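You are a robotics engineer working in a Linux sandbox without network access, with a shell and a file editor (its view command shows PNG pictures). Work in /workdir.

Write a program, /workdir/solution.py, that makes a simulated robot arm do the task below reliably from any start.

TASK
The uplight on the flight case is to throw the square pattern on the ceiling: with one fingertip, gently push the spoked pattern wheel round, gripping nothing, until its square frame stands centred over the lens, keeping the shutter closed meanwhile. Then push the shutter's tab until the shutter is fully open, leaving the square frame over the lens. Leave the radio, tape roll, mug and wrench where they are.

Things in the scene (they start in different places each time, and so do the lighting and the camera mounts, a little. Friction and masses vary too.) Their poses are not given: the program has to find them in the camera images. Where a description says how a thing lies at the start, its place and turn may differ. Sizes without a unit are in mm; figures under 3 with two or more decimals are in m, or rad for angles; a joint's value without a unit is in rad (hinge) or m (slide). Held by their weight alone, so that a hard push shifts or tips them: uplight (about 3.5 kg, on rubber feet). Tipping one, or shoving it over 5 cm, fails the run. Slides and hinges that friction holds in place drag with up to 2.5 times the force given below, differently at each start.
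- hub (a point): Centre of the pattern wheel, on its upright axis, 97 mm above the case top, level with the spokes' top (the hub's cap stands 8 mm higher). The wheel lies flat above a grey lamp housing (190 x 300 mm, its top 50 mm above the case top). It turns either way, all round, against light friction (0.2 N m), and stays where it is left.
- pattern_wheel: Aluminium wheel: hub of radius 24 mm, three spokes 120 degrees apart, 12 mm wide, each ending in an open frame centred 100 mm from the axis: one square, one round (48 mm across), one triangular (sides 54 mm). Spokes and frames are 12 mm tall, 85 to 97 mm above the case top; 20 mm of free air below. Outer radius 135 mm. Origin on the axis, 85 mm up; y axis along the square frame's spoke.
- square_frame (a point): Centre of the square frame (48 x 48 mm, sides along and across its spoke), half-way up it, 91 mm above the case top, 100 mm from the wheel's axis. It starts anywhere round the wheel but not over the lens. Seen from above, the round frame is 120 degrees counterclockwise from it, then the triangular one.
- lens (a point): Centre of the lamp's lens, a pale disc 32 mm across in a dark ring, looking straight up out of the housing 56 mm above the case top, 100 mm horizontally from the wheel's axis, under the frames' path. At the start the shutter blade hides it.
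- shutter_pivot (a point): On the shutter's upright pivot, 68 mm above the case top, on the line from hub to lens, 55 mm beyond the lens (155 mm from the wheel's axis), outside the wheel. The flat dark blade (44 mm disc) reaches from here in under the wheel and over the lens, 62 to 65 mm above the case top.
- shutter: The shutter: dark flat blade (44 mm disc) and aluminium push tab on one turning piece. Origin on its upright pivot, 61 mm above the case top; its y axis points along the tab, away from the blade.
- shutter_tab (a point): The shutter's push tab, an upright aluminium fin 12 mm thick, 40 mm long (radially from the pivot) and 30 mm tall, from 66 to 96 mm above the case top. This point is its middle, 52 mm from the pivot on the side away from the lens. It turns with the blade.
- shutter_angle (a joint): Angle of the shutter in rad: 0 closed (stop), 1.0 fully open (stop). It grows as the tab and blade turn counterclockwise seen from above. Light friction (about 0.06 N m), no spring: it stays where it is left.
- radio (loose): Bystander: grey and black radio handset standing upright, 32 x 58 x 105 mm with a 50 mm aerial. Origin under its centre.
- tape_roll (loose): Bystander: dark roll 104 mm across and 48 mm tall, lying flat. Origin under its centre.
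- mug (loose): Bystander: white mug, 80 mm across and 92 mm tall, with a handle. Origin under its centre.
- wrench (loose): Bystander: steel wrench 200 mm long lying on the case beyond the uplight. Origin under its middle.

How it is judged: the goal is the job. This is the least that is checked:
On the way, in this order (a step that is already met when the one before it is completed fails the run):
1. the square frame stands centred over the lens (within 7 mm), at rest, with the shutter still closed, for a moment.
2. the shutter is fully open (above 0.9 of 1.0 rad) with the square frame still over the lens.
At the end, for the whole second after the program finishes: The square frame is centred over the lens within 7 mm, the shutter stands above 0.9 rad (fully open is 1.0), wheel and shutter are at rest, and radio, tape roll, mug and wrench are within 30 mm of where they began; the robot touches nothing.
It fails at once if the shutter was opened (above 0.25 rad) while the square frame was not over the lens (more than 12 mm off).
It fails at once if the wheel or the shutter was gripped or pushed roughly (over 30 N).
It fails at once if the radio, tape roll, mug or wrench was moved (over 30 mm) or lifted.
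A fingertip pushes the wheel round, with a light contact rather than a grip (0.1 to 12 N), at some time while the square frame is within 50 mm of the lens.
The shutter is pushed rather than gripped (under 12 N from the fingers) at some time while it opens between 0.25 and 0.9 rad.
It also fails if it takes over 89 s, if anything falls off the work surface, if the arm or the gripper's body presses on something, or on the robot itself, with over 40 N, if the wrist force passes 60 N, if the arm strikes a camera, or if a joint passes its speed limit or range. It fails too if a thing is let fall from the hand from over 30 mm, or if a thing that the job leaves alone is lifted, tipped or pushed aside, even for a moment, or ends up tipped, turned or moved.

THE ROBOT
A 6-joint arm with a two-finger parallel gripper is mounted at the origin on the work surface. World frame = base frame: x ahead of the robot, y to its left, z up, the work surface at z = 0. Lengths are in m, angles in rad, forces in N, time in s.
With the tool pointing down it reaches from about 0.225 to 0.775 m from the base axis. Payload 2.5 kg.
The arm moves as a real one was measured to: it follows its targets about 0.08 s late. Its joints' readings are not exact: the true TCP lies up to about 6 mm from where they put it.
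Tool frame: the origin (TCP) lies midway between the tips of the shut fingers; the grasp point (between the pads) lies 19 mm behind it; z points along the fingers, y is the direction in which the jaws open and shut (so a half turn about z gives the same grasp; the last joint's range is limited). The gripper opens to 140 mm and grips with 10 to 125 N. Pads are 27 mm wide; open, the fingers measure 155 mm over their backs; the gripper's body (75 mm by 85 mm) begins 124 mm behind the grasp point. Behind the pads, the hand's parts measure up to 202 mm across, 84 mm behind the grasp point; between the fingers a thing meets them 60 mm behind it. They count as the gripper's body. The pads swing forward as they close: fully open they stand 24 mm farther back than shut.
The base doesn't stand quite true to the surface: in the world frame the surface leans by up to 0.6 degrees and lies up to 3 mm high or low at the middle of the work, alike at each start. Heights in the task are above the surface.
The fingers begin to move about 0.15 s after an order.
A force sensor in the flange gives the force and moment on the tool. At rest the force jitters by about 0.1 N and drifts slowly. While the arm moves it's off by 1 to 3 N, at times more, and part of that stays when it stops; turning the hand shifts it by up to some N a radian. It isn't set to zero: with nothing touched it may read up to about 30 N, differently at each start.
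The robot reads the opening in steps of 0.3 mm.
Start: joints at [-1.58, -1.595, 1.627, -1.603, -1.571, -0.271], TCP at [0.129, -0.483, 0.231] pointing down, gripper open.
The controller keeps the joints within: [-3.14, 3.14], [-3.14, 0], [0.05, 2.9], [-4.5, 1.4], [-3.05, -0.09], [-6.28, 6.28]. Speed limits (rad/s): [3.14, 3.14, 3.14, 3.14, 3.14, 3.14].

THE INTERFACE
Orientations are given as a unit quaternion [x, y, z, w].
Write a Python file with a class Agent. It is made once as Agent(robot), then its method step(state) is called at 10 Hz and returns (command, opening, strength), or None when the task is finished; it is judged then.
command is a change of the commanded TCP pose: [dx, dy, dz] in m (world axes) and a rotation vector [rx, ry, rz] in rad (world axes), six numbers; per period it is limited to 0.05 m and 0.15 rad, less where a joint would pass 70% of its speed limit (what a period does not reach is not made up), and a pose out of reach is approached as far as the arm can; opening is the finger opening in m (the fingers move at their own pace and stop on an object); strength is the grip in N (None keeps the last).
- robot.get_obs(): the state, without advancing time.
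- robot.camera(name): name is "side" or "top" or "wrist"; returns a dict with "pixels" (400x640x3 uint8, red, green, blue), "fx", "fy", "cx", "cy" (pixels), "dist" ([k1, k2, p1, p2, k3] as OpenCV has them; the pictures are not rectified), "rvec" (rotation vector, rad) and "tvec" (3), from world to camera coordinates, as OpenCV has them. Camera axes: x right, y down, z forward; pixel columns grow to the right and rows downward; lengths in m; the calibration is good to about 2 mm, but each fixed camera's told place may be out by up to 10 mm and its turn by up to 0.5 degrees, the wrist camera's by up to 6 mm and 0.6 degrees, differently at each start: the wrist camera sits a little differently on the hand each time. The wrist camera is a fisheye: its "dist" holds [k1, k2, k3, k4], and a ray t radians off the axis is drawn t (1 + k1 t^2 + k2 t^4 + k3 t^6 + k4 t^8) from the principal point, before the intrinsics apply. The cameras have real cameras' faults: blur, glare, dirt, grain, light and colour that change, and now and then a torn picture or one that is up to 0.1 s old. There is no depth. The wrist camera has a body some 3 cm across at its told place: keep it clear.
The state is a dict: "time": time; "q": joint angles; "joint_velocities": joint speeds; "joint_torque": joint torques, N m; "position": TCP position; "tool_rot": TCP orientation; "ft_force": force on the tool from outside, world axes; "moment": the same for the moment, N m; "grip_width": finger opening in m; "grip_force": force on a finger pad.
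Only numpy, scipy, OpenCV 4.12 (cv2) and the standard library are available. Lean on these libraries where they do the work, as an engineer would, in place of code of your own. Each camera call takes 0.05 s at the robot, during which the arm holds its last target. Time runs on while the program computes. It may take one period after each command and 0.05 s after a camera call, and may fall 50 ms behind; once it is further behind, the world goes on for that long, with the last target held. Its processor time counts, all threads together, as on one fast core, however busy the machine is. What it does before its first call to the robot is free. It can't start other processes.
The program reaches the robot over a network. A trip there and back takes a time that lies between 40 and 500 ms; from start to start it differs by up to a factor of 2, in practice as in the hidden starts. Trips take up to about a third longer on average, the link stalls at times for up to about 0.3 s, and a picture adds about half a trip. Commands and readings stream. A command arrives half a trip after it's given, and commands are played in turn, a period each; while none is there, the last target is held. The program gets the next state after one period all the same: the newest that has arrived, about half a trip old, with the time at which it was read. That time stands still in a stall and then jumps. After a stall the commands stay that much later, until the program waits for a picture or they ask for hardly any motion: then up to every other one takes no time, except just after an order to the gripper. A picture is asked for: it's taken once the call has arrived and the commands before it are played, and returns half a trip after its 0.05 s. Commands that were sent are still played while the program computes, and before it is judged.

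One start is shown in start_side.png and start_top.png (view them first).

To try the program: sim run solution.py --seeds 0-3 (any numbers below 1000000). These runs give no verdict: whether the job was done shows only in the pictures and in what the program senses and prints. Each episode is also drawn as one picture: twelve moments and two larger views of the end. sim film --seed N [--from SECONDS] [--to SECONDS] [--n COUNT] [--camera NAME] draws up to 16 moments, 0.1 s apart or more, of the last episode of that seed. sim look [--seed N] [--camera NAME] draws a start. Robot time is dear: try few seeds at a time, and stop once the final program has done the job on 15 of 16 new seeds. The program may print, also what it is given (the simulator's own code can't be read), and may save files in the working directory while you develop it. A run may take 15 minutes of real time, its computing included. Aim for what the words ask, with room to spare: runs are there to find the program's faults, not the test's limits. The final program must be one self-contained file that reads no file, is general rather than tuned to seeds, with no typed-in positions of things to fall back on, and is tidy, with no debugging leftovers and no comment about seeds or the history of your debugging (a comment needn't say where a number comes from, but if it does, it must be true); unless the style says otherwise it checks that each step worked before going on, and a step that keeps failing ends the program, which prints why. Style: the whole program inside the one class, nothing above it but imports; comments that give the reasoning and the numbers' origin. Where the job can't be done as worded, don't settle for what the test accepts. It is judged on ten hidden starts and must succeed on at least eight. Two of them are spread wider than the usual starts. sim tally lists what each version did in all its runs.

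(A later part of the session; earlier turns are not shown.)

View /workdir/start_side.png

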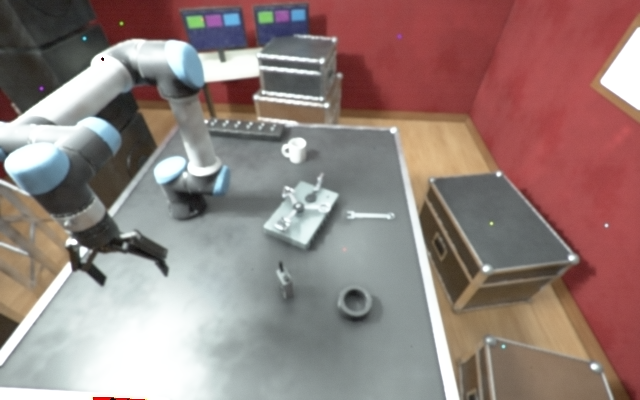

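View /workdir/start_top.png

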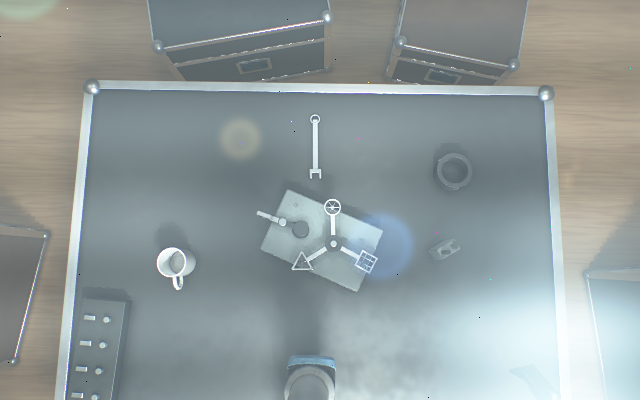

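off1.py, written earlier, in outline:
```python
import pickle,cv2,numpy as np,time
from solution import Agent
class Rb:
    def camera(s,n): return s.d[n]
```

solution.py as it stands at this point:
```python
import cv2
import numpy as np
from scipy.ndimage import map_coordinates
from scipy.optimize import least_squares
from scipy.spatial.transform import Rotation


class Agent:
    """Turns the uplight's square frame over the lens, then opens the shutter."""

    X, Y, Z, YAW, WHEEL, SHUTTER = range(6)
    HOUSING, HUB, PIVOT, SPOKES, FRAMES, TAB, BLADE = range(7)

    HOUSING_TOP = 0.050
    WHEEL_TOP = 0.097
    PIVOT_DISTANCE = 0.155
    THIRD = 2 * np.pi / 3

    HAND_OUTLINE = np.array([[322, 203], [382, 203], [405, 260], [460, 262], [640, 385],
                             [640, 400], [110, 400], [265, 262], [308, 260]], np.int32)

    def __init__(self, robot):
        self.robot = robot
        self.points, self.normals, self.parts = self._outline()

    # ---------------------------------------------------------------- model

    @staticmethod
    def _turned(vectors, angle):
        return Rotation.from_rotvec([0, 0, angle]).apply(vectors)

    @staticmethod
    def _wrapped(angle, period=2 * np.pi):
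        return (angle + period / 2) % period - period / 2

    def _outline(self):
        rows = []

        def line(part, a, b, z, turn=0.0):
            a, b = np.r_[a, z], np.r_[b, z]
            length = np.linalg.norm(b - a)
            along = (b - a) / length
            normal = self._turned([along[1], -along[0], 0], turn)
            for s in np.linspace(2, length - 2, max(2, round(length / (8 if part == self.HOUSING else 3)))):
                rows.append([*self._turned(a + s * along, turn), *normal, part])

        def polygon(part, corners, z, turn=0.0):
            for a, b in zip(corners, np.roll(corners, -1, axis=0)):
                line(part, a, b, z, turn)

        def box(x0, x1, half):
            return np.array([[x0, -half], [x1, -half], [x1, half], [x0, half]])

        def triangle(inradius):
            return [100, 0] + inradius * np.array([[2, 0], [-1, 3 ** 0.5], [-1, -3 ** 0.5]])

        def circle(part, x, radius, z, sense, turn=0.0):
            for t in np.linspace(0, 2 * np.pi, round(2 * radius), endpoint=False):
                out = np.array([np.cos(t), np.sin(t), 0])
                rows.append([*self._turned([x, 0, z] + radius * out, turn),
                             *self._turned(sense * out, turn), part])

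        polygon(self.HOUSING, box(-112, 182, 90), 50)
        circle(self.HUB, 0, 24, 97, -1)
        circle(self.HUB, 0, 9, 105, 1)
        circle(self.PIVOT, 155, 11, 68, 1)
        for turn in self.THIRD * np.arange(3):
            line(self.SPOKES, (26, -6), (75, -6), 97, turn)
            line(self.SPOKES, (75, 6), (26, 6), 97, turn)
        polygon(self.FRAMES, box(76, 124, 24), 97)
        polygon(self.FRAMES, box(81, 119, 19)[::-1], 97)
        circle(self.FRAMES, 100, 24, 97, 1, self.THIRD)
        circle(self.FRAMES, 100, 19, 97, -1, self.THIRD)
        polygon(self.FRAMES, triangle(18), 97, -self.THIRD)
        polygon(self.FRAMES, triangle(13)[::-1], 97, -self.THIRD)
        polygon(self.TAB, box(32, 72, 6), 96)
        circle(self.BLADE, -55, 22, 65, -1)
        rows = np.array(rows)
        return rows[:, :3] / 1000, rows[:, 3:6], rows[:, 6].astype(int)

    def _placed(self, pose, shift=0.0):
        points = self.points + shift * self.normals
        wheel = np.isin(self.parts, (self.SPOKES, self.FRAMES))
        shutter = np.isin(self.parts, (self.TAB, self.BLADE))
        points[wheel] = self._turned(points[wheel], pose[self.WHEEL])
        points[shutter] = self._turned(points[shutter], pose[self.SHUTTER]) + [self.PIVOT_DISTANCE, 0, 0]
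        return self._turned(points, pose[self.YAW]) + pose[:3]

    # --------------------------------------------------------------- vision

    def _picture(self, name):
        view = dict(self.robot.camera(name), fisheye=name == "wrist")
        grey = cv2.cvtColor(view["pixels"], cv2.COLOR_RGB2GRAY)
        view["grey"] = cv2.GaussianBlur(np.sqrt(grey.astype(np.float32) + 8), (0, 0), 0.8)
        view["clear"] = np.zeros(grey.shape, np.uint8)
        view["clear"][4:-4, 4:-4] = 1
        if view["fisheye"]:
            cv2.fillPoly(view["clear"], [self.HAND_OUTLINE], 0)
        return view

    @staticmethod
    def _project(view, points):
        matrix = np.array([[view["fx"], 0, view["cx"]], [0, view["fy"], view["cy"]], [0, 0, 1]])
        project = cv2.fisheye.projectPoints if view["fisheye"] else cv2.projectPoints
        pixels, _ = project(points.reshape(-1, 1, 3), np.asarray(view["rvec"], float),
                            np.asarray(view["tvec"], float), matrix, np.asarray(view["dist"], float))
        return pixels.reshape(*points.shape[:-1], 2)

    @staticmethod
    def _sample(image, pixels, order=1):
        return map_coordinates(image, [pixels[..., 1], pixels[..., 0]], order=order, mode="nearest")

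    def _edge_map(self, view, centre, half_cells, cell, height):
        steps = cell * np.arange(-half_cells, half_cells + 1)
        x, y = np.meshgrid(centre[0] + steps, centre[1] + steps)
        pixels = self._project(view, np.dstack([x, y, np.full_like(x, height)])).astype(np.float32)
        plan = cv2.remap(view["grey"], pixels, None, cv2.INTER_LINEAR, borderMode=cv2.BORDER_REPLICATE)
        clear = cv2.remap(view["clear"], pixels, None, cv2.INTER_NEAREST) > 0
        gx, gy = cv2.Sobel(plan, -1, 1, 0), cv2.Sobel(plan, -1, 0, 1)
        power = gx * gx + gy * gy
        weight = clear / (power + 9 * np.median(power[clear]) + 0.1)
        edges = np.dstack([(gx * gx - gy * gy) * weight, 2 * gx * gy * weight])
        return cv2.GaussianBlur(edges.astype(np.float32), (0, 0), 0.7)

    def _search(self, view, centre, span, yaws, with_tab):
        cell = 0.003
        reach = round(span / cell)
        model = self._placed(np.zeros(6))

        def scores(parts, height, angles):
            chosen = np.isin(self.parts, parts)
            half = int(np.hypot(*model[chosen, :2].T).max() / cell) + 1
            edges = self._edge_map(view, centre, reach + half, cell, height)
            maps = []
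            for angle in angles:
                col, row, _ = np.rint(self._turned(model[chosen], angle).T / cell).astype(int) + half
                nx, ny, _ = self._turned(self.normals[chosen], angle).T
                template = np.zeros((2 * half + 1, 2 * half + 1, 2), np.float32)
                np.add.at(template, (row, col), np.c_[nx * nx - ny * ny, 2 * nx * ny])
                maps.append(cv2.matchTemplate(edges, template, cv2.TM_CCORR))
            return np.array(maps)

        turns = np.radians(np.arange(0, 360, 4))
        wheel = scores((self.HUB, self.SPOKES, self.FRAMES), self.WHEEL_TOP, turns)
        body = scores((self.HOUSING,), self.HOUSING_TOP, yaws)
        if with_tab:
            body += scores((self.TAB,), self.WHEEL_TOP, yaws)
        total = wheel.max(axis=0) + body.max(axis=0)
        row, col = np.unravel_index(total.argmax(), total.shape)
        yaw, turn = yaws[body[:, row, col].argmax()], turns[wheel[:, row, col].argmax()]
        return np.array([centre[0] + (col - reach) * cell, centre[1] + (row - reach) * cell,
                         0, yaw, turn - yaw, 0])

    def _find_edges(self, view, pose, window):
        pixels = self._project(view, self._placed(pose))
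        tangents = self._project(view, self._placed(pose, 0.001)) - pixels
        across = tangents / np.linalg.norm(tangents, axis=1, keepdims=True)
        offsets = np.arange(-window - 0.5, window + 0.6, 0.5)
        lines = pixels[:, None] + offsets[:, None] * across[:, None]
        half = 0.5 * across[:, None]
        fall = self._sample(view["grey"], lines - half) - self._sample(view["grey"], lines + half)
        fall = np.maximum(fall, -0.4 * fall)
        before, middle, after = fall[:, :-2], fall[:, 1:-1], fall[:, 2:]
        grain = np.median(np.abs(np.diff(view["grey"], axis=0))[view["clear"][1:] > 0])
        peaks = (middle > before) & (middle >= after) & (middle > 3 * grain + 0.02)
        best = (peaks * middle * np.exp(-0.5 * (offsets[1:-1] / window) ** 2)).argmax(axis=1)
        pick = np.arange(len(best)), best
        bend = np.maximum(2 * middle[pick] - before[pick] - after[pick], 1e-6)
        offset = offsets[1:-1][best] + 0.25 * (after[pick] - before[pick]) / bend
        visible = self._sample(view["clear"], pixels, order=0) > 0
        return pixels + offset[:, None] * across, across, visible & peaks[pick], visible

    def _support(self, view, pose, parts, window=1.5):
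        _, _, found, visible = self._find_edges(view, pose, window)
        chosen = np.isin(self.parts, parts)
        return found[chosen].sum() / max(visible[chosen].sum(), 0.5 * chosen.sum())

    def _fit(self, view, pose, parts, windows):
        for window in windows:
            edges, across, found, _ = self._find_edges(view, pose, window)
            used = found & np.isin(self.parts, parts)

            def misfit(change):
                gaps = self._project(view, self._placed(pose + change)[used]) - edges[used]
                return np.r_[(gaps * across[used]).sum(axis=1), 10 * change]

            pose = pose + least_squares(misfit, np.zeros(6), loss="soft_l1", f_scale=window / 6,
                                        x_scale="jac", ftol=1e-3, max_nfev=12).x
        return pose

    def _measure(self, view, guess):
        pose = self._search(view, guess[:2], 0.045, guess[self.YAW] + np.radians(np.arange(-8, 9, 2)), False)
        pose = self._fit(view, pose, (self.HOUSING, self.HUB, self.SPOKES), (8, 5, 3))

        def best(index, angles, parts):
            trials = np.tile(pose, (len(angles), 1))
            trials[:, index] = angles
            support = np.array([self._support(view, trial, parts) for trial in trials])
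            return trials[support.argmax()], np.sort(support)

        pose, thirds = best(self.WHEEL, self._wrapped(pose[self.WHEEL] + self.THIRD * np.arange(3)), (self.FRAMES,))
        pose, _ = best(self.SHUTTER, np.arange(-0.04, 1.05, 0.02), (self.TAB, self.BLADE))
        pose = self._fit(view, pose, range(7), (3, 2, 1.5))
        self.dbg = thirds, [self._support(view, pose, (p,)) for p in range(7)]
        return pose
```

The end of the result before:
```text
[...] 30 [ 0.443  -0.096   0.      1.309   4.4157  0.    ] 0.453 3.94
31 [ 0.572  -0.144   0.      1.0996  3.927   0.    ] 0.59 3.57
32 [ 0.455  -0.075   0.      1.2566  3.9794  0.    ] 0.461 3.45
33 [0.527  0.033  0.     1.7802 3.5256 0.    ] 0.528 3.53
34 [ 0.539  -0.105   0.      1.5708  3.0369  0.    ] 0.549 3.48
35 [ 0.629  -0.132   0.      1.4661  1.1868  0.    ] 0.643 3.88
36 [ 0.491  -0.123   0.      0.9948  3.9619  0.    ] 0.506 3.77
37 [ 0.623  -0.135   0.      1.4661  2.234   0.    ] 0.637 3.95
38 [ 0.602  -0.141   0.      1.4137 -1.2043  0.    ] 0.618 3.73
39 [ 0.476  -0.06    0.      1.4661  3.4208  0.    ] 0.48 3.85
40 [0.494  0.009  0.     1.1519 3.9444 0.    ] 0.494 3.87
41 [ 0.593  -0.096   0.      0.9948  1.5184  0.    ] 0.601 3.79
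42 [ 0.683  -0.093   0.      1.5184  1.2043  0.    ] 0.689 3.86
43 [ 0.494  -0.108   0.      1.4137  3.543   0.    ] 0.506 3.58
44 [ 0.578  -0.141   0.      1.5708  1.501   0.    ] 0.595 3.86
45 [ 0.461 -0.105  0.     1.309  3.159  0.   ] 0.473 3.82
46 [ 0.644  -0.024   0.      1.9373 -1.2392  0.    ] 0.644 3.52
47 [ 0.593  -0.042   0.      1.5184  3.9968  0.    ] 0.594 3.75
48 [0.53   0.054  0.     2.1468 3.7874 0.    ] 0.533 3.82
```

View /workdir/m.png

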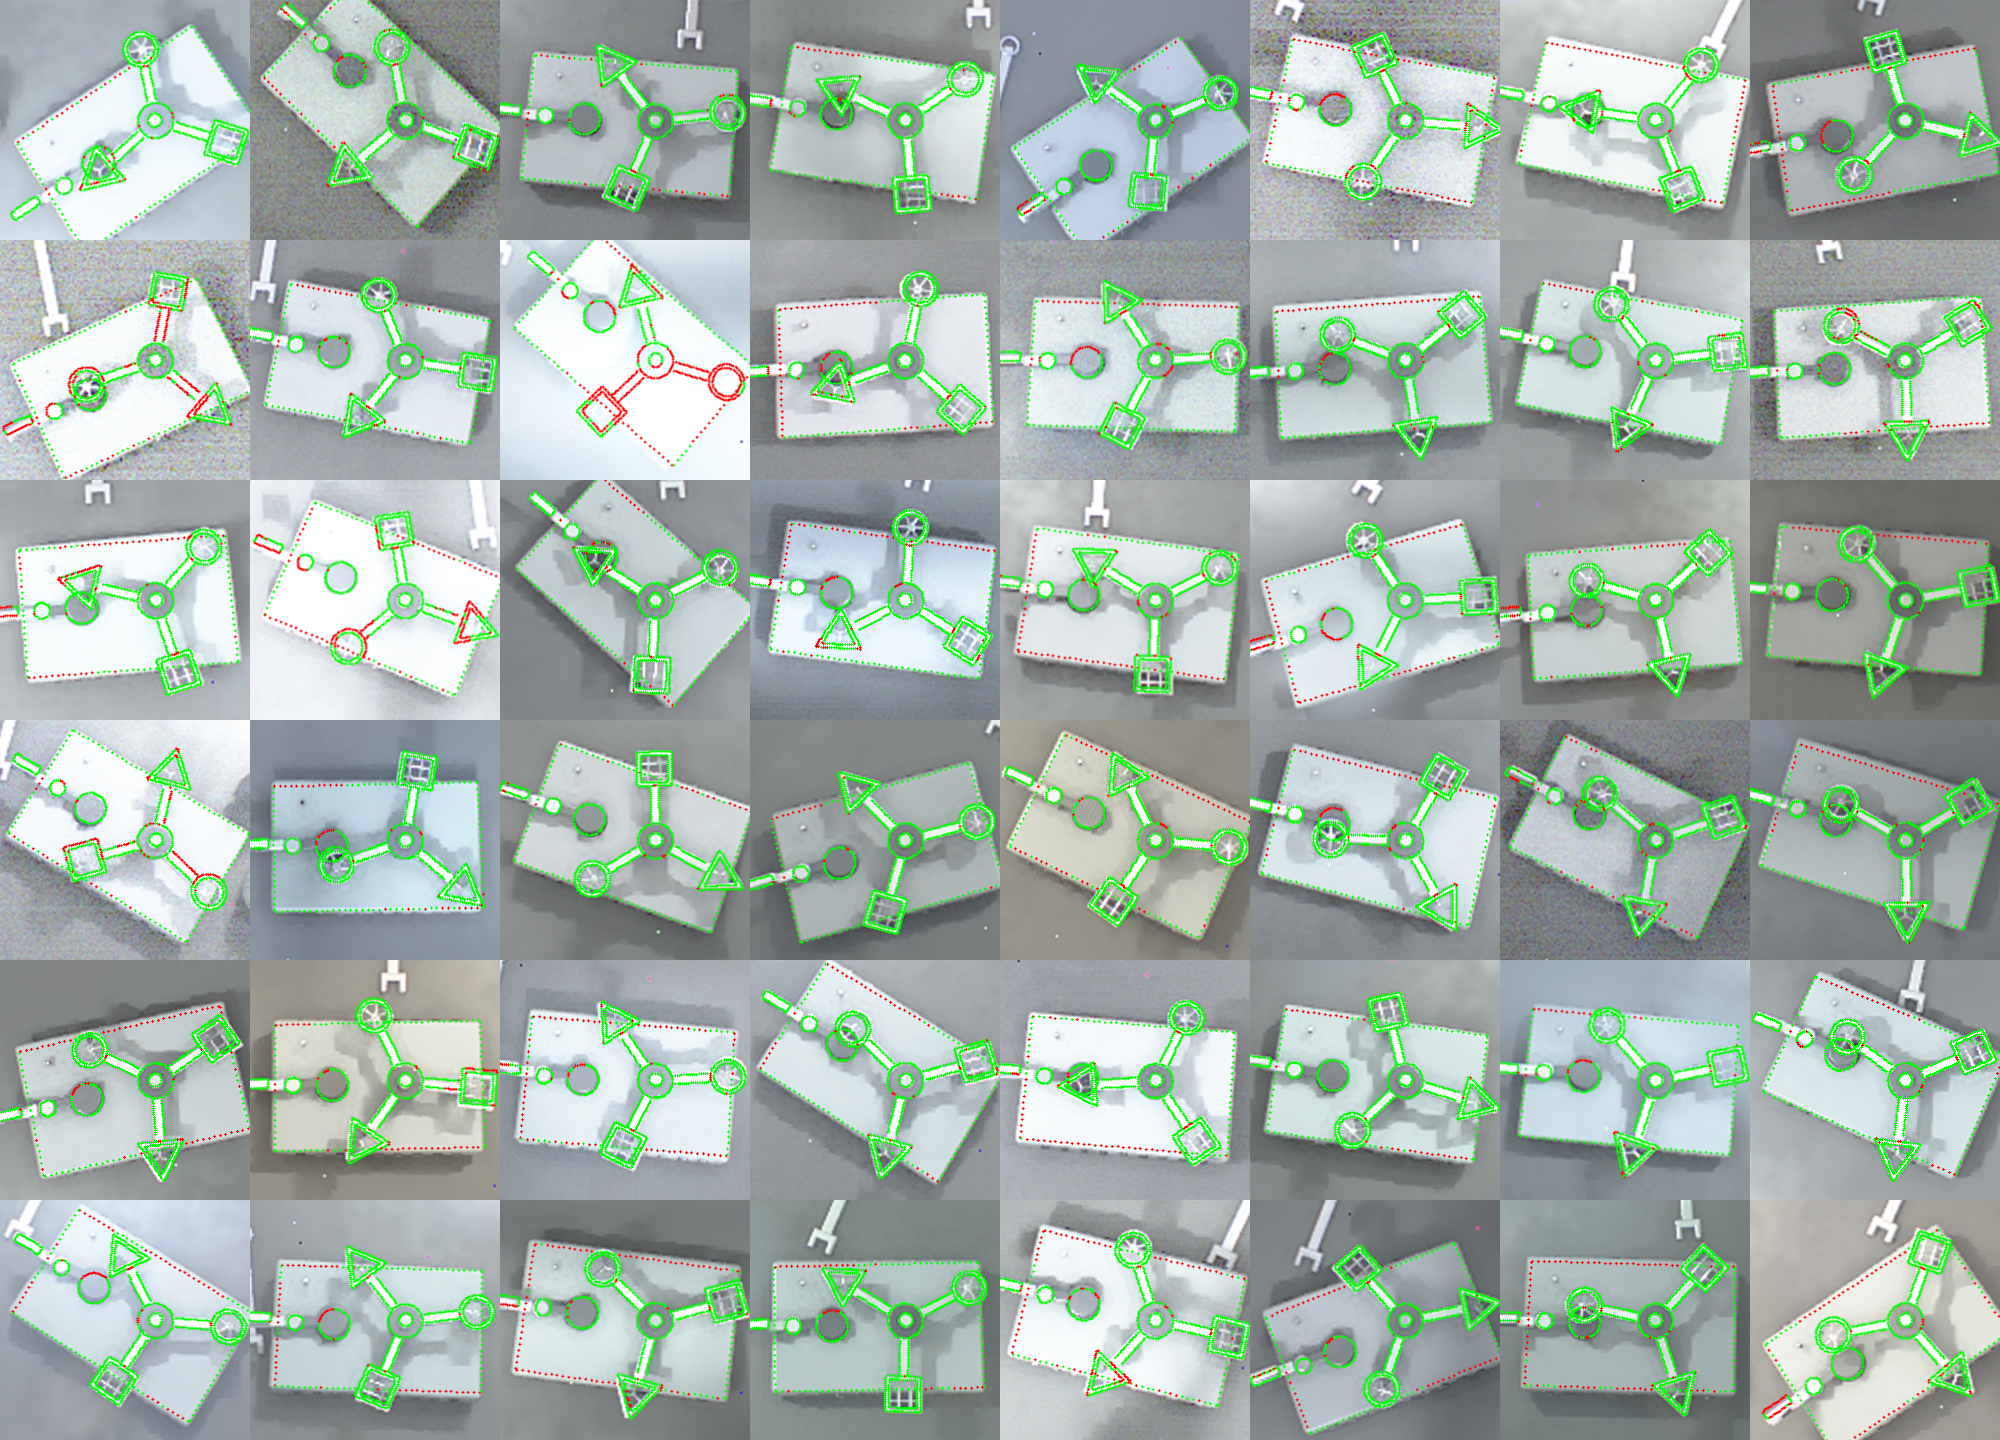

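```bash
cd /workdir; cat > off3.py <<'E'
from off1 import *
from scipy.signal import find_peaks
h,a,o=pickle.load(open('data/p1.pkl','rb'))
ps=[[0.4852,0.1323],[0.4851,0.1322],[0.4843,0.1312],[0.4863,0.1334],[0.4918,0.1355],[0.4944,0.1289]]
I=[]
for d,p in zip(o,ps):
    rb.d=d; v=A._picture('wrist'); p=np.r_[p,.0042,2.162,2.235,.036]
    p=A._fit(v,p,(1,2,3,4,5),(4,3,2,1.5,1.5)); 
    from scipy.spatial.transform import Rotation as R
    c=A._turned(-R.from_rotvec(v['rvec']).inv().apply(v['tvec'])-p[:3],-p[3]); print(p,'cam',c)
    for nm,ax,c0,rng in (('x-',0,-.112,(-.04,.04)),('x+',0,.182,(.03,.07)),('x+',0,.182,(-.07,-.03)),('y-',1,-.09,(.03,.16)),('y+',1,.09,(.03,.16))):
        t=c0+np.arange(-.012,.012,.0002); T,S=np.meshgrid(t,np.linspace(*rng,50))
        P=np.dstack([T,S,0*T+.05] if ax==0 else [S,T,0*T+.05]); P=(A._turned(P.reshape(-1,3),p[3])+p[:3]).reshape(P.shape)
        g=-np.gradient(A._sample(v['grey'],A._project(v,P)).mean(0))*np.sign(c0)*5
        k=find_peaks(abs(g),height=.08)[0]; print('  ',nm,[(round(float(t[i])*1000,1),round(float(g[i]),2)) for i in k])
E
python3 off3.py
```

```text
[0.4851 0.1323 0.0045 2.1601 2.2383 0.051 ] cam [ 0.069  -0.0746  0.4503]
   x- [(-117.6, -0.1), (-116.6, -0.09), (-112.6, 1.76)]
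   x+ [(178.2, -0.25), (180.8, 0.58), (183.6, 0.3), (187.8, -0.11), (191.0, -0.09)]
   x+ [(179.0, -0.12), (181.4, 0.36), (184.4, 1.07)]
   y- [(-98.0, 0.49), (-94.8, 1.24), (-94.4, 1.26)]
   y+ [(78.2, 0.14), (79.0, 0.1), (79.4, 0.1), (80.2, 0.09), (92.4, 0.82), (96.0, -0.1), (101.2, 0.1)]
[0.485  0.1321 0.0048 2.1609 2.2369 0.0464] cam [ 0.0691 -0.0748  0.3901]
   x- [(-122.0, -0.29), (-117.4, -0.12), (-116.6, -0.11), (-112.6, 1.9)]
   x+ [(178.2, -0.22), (180.6, 0.66), (183.2, 0.14), (186.4, -0.1), (187.8, -0.11), (188.6, -0.11)]
   x+ [(179.0, -0.08), (181.2, 0.44), (184.0, 1.02)]
   y- [(-97.8, 0.52), (-94.6, 1.4)]
   y+ [(78.8, 0.25), (79.8, 0.22), (80.8, 0.2), (82.2, 0.21), (83.2, 0.21), (83.6, 0.21), (84.4, 0.17), (92.2, 0.37)]
[0.4842 0.1311 0.0048 2.16   2.2361 0.0504] cam [ 0.0296 -0.0758  0.3451]
   x- [(-122.8, -0.31), (-118.2, -0.09), (-112.8, 2.08)]
   x+ [(179.6, 0.56), (182.0, -0.28)]
   x+ [(180.6, 0.47), (183.4, 0.78)]
   y- [(-97.8, 0.74), (-94.6, 1.34), (-92.2, 0.91)]
   y+ [(89.0, 0.16), (92.0, 0.52)]
[0.4863 0.1336 0.0039 2.1603 2.2357 0.0396] cam [ 0.1586 -0.0734  0.3459]
   x- [(-112.0, 1.37)]
   x+ [(170.2, 0.27), (171.0, 0.17), (179.6, -0.48), (181.8, 0.71), (185.2, 1.07), (188.4, -0.12), (189.4, -0.12), (190.0, -0.13), (190.8, -0.14), (191.8, -0.12), (192.6, -0.13), (193.4, -0.16)]
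   x+ [(180.2, -0.62), (182.4, 0.78), (184.0, -0.11), (185.8, 2.4), (188.8, -0.2)]
   y- [(-97.8, 0.48), (-94.8, 1.56), (-92.4, 0.92)]
   y+ [(78.8, 0.08), (80.8, 0.08), (81.8, 0.08), (83.0, 0.08), (84.0, 0.08), (86.0, 0.08)]
[0.4918 0.1354 0.0036 2.1599 2.238  0.036 ] cam [-0.0236 -0.0086  0.4212]
   x- [(-114.2, 1.39), (-111.2, 1.15)]
   x+ [(170.2, 0.08), (171.0, 0.08), (171.6, 0.08), (176.0, 0.15), (184.6, 0.08)]
   x+ [(178.0, -0.13), (186.6, -0.08)]
   y- [(-99.4, -0.11), (-94.8, 1.26)]
   y+ [(89.8, 0.37), (93.4, 0.44), (96.6, -0.12)]
[0.4944 0.1289 0.0044 2.162  2.2358 0.049 ] cam [0.0422 0.0836 0.3905]
   x- [(-121.4, -0.14), (-119.0, -0.09), (-113.6, 2.02)]
   x+ [(182.2, 1.07)]
   x+ [(183.2, 1.75), (186.4, -0.08)]
   y- []
   y+ [(90.6, 0.48), (94.0, 1.14), (97.2, -0.18), (98.0, -0.15)]
```

```bash
cd /workdir; python3 - <<'E'
s=open('solution.py').read()
s=s.replace('box(-112, 182, 90), 50','box(-115, 185, 95), 47').replace('HOUSING_TOP = 0.050','HOUSING_TOP = 0.047').replace('cell = 0.003','cell = 0.004')
s=s[:s.index('    def _measure')]
s=s.replace('''        self.points, self.normals, self.parts = self._outline()
''','''        self.points, self.normals, self.parts = self._outline()
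        self.state = None
        self.hand = None
        self.pose = None
        self.view_point = None
        self.view_error = np.zeros(6)
        self.commands = self._program()

    def step(self, state):
        self.state = state
        command = next(self.commands, None)
        return None if command is None else (command, 0.0, 20.0)
''')
s=s.replace('''    HAND_OUTLINE =''','''    PUSH_SPOTS = ((0.0, 0.103, 0.024), (THIRD, 0.100, 0.024), (-THIRD, 0.086, 0.029))
    TAB_SPOT = (0.056, 0.006)
    FINGER = 0.0075
    PUSH_HEIGHT = 0.080
    HOVER_HEIGHT = 0.130
    VIEW_HEIGHT = 0.220
    RUN_UP = 0.012
    REACH = (0.235, 0.770)
    CENTRED = 0.02
    FORCE_LIMIT = 16.0

    class Failure(Exception):
        """A step that could not be completed."""

    HAND_OUTLINE =''',1)
s+='''    def _measure(self, view, guess):
        pose = self._search(view, guess[:2], 0.048, guess[self.YAW] + np.radians(np.arange(-8, 9, 2)), False)
        pose = self._fit(view, pose, (self.HOUSING, self.HUB, self.SPOKES), (8, 5))
        pose = self._fit(view, pose, (self.HOUSING, self.HUB, self.SPOKES, self.PIVOT), (4, 3))

        def best(index, angles, parts):
            trials = np.tile(pose, (len(angles), 1))
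            trials[:, index] = angles
            support = np.array([self._support(view, trial, parts) for trial in trials])
            return trials[support.argmax()], np.sort(support)

        pose, thirds = best(self.WHEEL, self._wrapped(pose[self.WHEEL] + self.THIRD * np.arange(3)), (self.FRAMES,))
        pose = self._fit(view, pose, range(self.TAB), (3,))
        pose, _ = best(self.SHUTTER, np.arange(0, 1.03, 0.025), (self.TAB, self.BLADE))
        pose = self._fit(view, pose, range(self.BLADE + 1), (3, 2))
        seen = [self._support(view, pose, parts) for parts in
                ((self.SPOKES, self.FRAMES), (self.HOUSING, self.PIVOT), (self.TAB, self.BLADE))]
        self.dbg = thirds, np.array(seen), np.array([self._support(view, pose, (p,)) for p in range(7)])
        return pose if min(seen) > 0.5 and thirds[2] - thirds[1] > 0.1 else None

    def _look(self, guess):
        poses = []
        for _ in range(5):
            pose = self._measure(self._picture("wrist"), guess)
            yield np.zeros(6)
            if pose is None:
                continue
            for other in poses:
                gap = self._wrapped(other - pose)
                if np.all(np.abs(gap) < [0.001, 0.001, 0.003, 0.008, 0.008, 0.025]):
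                    return pose + gap / 2
            poses.append(pose)
        raise self.Failure("the wrist camera cannot make out the uplight")

    # --------------------------------------------------------------- motion

    def _follow(self, path, speed, guarded=False):
        samples = np.diff([path(u) for u in np.linspace(0, 1, 21)], axis=0)
        seconds = max(np.linalg.norm(samples[:, :3], axis=1).sum() / speed, np.abs(samples[:, 3]).sum() / 1.5)
        pace = np.convolve(np.ones(int(seconds * 10) + 1), np.ones(5))
        resting = np.array(self.state["ft_force"])
        trail = []
        for u in np.cumsum(pace) / pace.sum():
            if guarded and np.linalg.norm(self.state["ft_force"] - resting) > self.FORCE_LIMIT:
                for hand in trail[:-7:-2]:
                    yield self._towards(hand)
                return False
            trail.append(self.hand)
            yield self._towards(path(u))
        return True

    def _towards(self, hand):
        change, self.hand = hand - self.hand, hand
        return np.r_[change[:3], 0, 0, change[3]]

    def _move(self, goal, speed=0.25, guarded=False):
        start = self.hand
        return (yield from self._follow(lambda u: start + u * (goal - start), speed, guarded))

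    def _pose_error(self):
        wanted = Rotation.from_euler("xz", [np.pi, self.hand[3]])
        turn = wanted * Rotation.from_quat(self.state["tool_rot"]).inv()
        return np.r_[self.hand[:3] - self.state["position"], turn.as_rotvec()]

    def _settle(self):
        for _ in range(3):
            moved = began = self.state["time"]
            while self.state["time"] < min(moved + 1.2, began + 4):
                yield np.zeros(6)
                if np.abs(self.state["joint_velocities"]).max() > 0.02:
                    moved = self.state["time"]
                elif np.all(np.abs(self._pose_error()) < [0.0005] * 3 + [0.004] * 3):
                    return
            yield from [self._pose_error() / 12] * 12
        raise self.Failure("the arm does not reach the commanded pose")

    def _at_height(self, hand, height):
        return np.array([hand[0], hand[1], self.pose[self.Z] + height, hand[3]])

    def _beside(self, axis, bearing, radius, half_width, sense, flip=0.0):
        offset = self._turned([radius, -sense * (half_width + self.FINGER), self.PUSH_HEIGHT], bearing)
        return np.r_[axis + offset, bearing + flip]

    def _stroke(self, axis, radius, half_width, sense, start, end):
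        flip = np.pi * np.round((self.view_point[3] - end + sense * np.pi / 4) / np.pi)

        def place(bearing):
            return self._beside(axis, bearing, radius, half_width, sense, flip)

        def arc(a, b, speed):
            return self._follow(lambda u: place(a + u * (b - a)), speed, guarded=True)

        behind = start - sense * self.RUN_UP / radius
        above = self._at_height(place(behind), self.HOVER_HEIGHT)
        yield from self._move(above)
        yield from self._settle()
        if (yield from self._move(place(behind), 0.06, guarded=True)):
            slow = sense * 0.005 / radius
            legs = [(behind, end, 0.015)]
            if (end - start) / slow > 4:
                legs = [(behind, start + slow, 0.02), (start + slow, end - slow, 0.05), (end - slow, end, 0.01)]
            for leg in legs:
                if not (yield from arc(*leg)):
                    break
            reached = self.hand[3] - flip
            yield from [np.zeros(6)] * 2
            yield from self._move(place(reached - sense * 0.006 / radius), 0.04)
        yield from self._move(self._at_height(self.hand, self.HOVER_HEIGHT), 0.15)
        yield from self._inspect()

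    # -------------------------------------------------------------- the job

    def _view_point(self, pose, yaw):
        middle = pose[:3] + self._turned([0.04, 0, self.VIEW_HEIGHT], pose[self.YAW])
        place = middle - self._turned([0.040, -0.018, 0], yaw)
        place[:2] *= min(1, self.REACH[1] / np.hypot(*place[:2]))
        return np.r_[place, yaw]

    def _inspect(self):
        yield from self._move(self.view_point)
        yield from self._settle()
        self.pose = (yield from self._look(self.pose)) - self.view_error

    def _survey(self):
        self.pose = self._search(self._picture("top"), (0.5, 0), 0.38, np.radians(np.arange(0, 360, 4)), True)
        azimuth = np.arctan2(self.pose[self.Y], self.pose[self.X])
        yaw = azimuth + self._wrapped(self.pose[self.YAW] + np.pi / 2 - azimuth, np.pi)
        self.view_point = self._view_point(self.pose, yaw - np.pi)
        yield from self._inspect()
        first = self.pose
        self.view_point = self._view_point(first, yaw)
        yield from self._inspect()
        gap = self._wrapped(self.pose - first)
        if np.any(np.abs(gap) > [0.03, 0.03, 0.01, 0.04, 0.04, 0.1]):
            raise self.Failure("the two views of the uplight disagree")
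        self.view_error[:3] = *(gap[:2] / 2), 0.4 * self.pose[self.Z]
        self.pose = self.pose - self.view_error

    def _reachable_turn(self, spot, turn):
        angle, radius, half_width = spot
        start = self.pose[self.YAW] + self.pose[self.WHEEL] + angle
        sense, reached = np.sign(turn), 0.0
        for part in np.linspace(-self.RUN_UP / radius, abs(turn), 60):
            distance = np.hypot(*self._beside(self.pose[:3], start + sense * part, radius, half_width, sense)[:2])
            if not self.REACH[0] < distance < self.REACH[1]:
                break
            reached = max(part, 0.0)
        return reached

    def _centre_square(self):
        lags = {}
        for _ in range(5):
            wheel = self.pose[self.WHEEL]
            if abs(wheel) < self.CENTRED:
                return
            sense = -np.sign(wheel)
            spot = max(self.PUSH_SPOTS, key=lambda spot: self._reachable_turn(spot, -wheel))
            short = 0.0 if (spot, sense) in lags else min(0.06, abs(wheel) / 3)
            aim = wheel + sense * min(self._reachable_turn(spot, -wheel), abs(wheel) - short)
            lag = lags.get((spot, sense), 0.0)
            zero = self.pose[self.YAW] + spot[0] + lag
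            yield from self._stroke(self.pose[:3], *spot[1:], sense, zero + wheel, zero + aim)
            lags[spot, sense] = np.clip(lag + self._wrapped(aim - self.pose[self.WHEEL]), -0.08, 0.08)
        if abs(self.pose[self.WHEEL]) > 2 * self.CENTRED:
            raise self.Failure("the square frame will not come to rest over the lens")

    def _open_shutter(self):
        lag = 0.0
        for aim in (0.85, 1.0, 1.0, 1.0):
            pivot = self.pose[:3] + self._turned([self.PIVOT_DISTANCE, 0, 0], self.pose[self.YAW])
            zero = self.pose[self.YAW] + lag
            yield from self._stroke(pivot, *self.TAB_SPOT, 1, zero + self.pose[self.SHUTTER], zero + aim)
            if self.pose[self.SHUTTER] > 0.97:
                return
            lag = np.clip(lag + aim - self.pose[self.SHUTTER], -0.15, 0.15)
        raise self.Failure("the shutter will not open fully")

    def _program(self):
        x_axis = Rotation.from_quat(self.state["tool_rot"]).apply([1, 0, 0])
        self.hand = np.r_[self.state["position"], np.arctan2(x_axis[1], x_axis[0])]
        try:
            yield from self._survey()
            yield from self._centre_square()
            yield from self._open_shutter()
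            print(f"Done: square frame {100 * abs(self.pose[self.WHEEL]):.1f} mm off the lens, "
                  f"shutter at {self.pose[self.SHUTTER]:.2f} rad.")
        except self.Failure as failure:
            print(f"Stopped: {failure}.")
'''
open('solution.py','w').write(s)
E
cat > dbg_tail.py <<'E'

import pickle, time
np.set_printoptions(precision=4,suppress=True,linewidth=200)
Base=Agent
class Agent(Base):
    def __init__(s,r):
        super().__init__(r); s.log=[]; s.pics=[]; s.ev=[]
    def step(s,st):
        c=super().step(st); s.log.append((st,s.hand))
        if c is None:
            f=f'/workdir/data/run_{time.time():.2f}.pkl'; pickle.dump((s.log,s.pics,s.ev),open(f,'wb')); print(f)
        return c
    def _measure(s,v,g):
        p=super()._measure(v,g); s.pics.append((s.state['time'],{k:x for k,x in v.items() if k not in('grey','clear')},g,p))
        if p is None: print('  rejected',getattr(s,'dbg',''))
        return p
    def _look(s,*a):
        p=yield from super()._look(*a); print(f"{s.state['time']:.1f} look",p,len(s.pics),*[x.round(2) for x in getattr(s,'dbg',())]); return p
    def _stroke(s,*a,**k):
        s.ev.append((s.state['time'],a)); print(f"{s.state['time']:.1f} stroke",a[1],np.array(a[4:6])-s.pose[3])
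        return (yield from super()._stroke(*a,**k))
    def _follow(s,*a,**k):
        r=yield from super()._follow(*a,**k)
        if not r: print('GUARD',s.state['time'])
        return r
E
cat solution.py dbg_tail.py > dbg.py; sim run dbg.py --seeds 1-2
```

```text
seed 1: ran (56.07 s, 5.26 s of it while the program computed)
  peaks (forces smoothed over 0.04 s; joint_speed as a share of its limit): {'wrist_N': 4.45, 'joint_speed': 0.55}
  printed:
    6.7 look [0.4953 0.1283 0.004  2.1614 2.2365 0.0527] 2 [0.48 0.53 0.95] [0.97 0.87 0.88] [0.85 0.97 1.   1.   0.96 1.   0.8 ]
    10.8 look [0.4849 0.1326 0.0044 2.1617 2.2366 0.0534] 4 [0.48 0.51 0.96] [0.97 0.88 0.91] [0.86 0.97 1.   1.   0.96 1.   0.84]
    10.8 stroke 0.103 [2.2366 0.06  ]
    25.3 look [0.4849 0.1327 0.0047 2.162  0.0612 0.0526] 6 [0.5  0.53 0.96] [0.97 0.89 0.9 ] [0.87 1.   1.   1.   0.96 1.   0.82]
    25.3 stroke 0.103 [ 0.06   -0.0012]
    34.6 look [ 0.4848  0.1327  0.0049  2.1622 -0.0006  0.0468] 8 [0.52 0.55 0.96] [0.97 0.9  0.81] [0.88 0.98 1.   1.   0.95 1.   0.66]
    34.6 stroke 0.056 [0.0468 0.85  ]
    45.9 look [ 0.4848  0.1327  0.005   2.1627 -0.0012  0.9034] 10 [0.49 0.52 0.96] [0.97 0.91 0.87] [0.89 0.98 1.   1.   0.95 1.   0.77]
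    45.9 stroke 0.056 [0.85   0.9466]
    54.7 look [ 0.4848  0.1327  0.005   2.1628 -0.0012  1.0021] 12 [0.49 0.53 0.96] [0.97 0.89 0.82] [0.87 0.98 1.   1.   0.95 1.   0.68]
    Done: square frame 0.1 mm off the lens, shutter at 1.00 rad.
    /workdir/data/run_1799215841.59.pkl
seed 2: ran (55.38 s, 4.63 s of it while the program computed)
  peaks (forces smoothed over 0.04 s; joint_speed as a share of its limit): {'wrist_N': 3.41, 'joint_speed': 0.6}
  printed:
    5.2 look [ 0.4409 -0.1834  0.001   0.8403 -2.7207  0.0711] 2 [0.51 0.54 0.96] [0.97 0.93 0.87] [0.91 0.97 1.   1.   0.96 0.88 0.86]
    9.1 look [ 0.4323 -0.1794  0.0012  0.8433 -2.7232  0.0668] 4 [0.56 0.6  0.94] [0.97 0.97 0.94] [0.96 0.98 1.   1.   0.95 1.   0.89]
    9.1 stroke 0.103 [-2.7232 -0.06  ]
    24.9 look [ 0.4323 -0.1795  0.0018  0.8438 -0.0692  0.0617] 6 [0.52 0.54 0.95] [0.97 0.94 0.85] [0.93 0.98 1.   1.   0.95 1.   0.73]
    24.9 stroke 0.103 [-0.06    0.0092]
    34.5 look [ 0.4323 -0.1795  0.0018  0.8427  0.0024  0.0666] 8 [0.51 0.51 0.96] [0.97 0.94 0.85] [0.93 0.98 1.   1.   0.96 1.   0.73]
    34.5 stroke 0.056 [0.0666 0.85  ]
    45.4 look [ 0.4323 -0.1795  0.0017  0.8423  0.0026  0.8693] 10 [0.5  0.51 0.95] [0.96 0.93 0.86] [0.92 0.97 1.   1.   0.94 0.94 0.8 ]
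    45.4 stroke 0.056 [0.85   0.9807]
    54.0 look [ 0.4323 -0.1795  0.0017  0.842   0.003   1.0011] 12 [0.51 0.52 0.95] [0.96 0.93 0.81] [0.91 0.98 1.   1.   0.94 0.97 0.68]
    Done: square frame 0.3 mm off the lens, shutter at 1.00 rad.
    /workdir/data/run_1799215841.60.pkl
seed 1 drawn, picture: /workdir/pics/film_4_1.png
seed 2 drawn, picture: /workdir/pics/film_4_2.png
2 run
```

View /workdir/pics/film_4_1.png

```bash
cd /workdir; cat > off4.py <<'E'
from off1 import *
import sys
I=[]
for f in sys.argv[1:]:
    log,pics,ev=pickle.load(open(f,'rb'))
    t,c,g,p=pics[-1]; rb.d={'wrist':c}; I.append(draw(A._picture('wrist'),p)[:640,200:1150])
    im=np.full((400,950,3),255,'u1'); T=np.array([s['time'] for s,_ in log]); F=np.array([s['ft_force'] for s,_ in log]); F-=F.mean(0)
    for k in range(-10,11,5): cv2.line(im,(0,200+k*15),(950,200+k*15),(200,200,200))
    for k,col in enumerate([(0,0,255),(0,160,0),(255,0,0)]): cv2.polylines(im,[np.c_[T*15,200-F[:,k]*15].astype('i4')],False,col)
    cv2.polylines(im,[np.c_[T*15,[450-s['position'][2]*800 for s,_ in log]].astype('i4')],False,(0,0,0))
    I[-1]=np.vstack([I[-1],im])
cv2.imwrite('m.png',np.hstack(I))
E
python3 off4.py data/run_*; sim film --seed 1 --from 29 --to 52 --n 12 --camera wrist
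```

View /workdir/m.png

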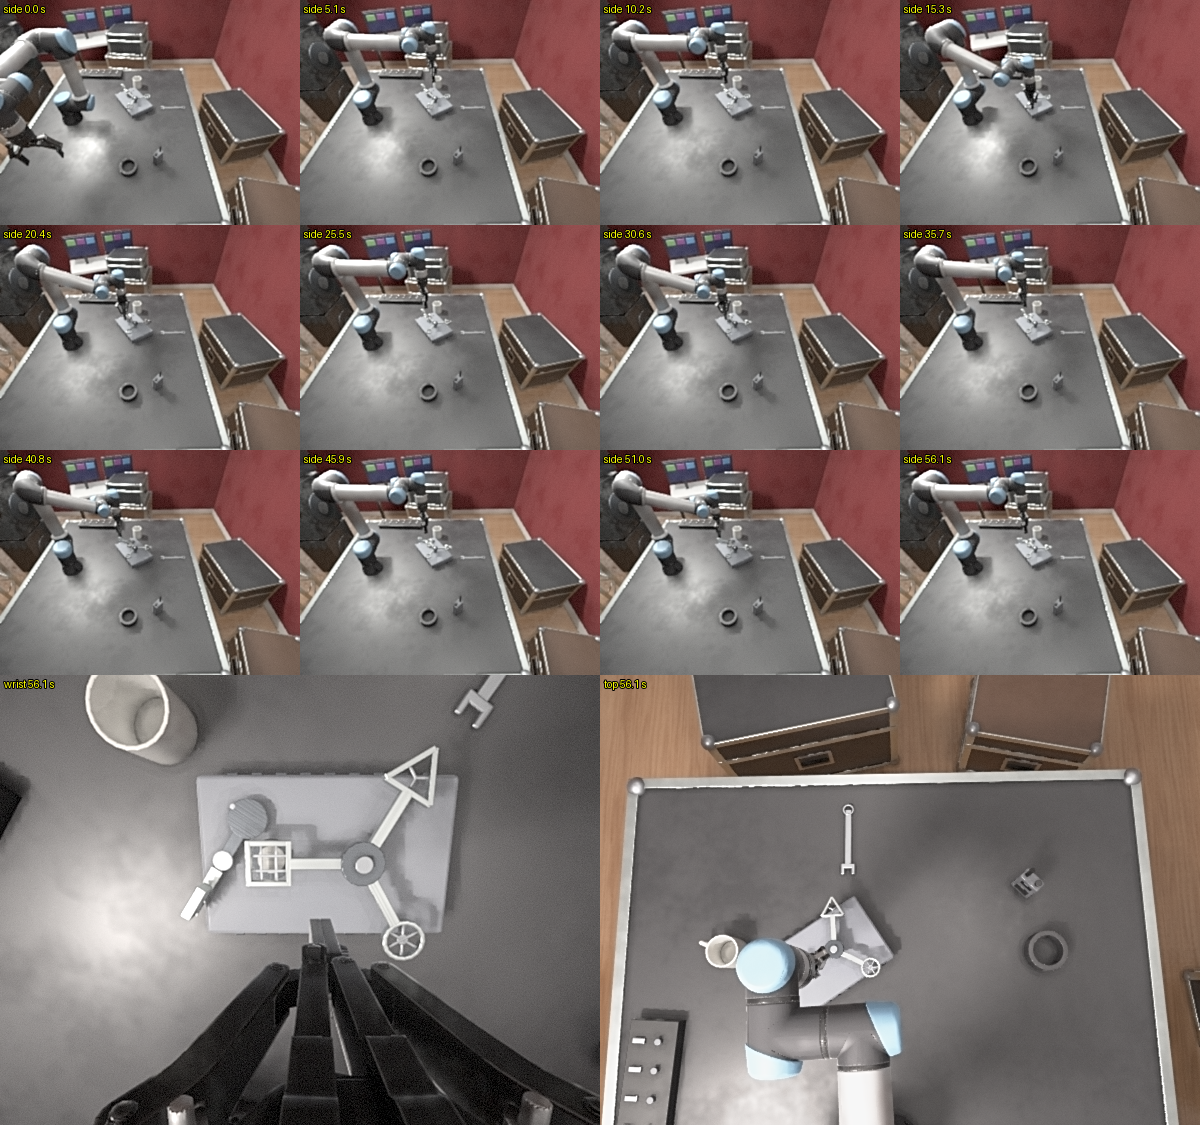

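```text
picture: /workdir/pics/part_0_1.png
```

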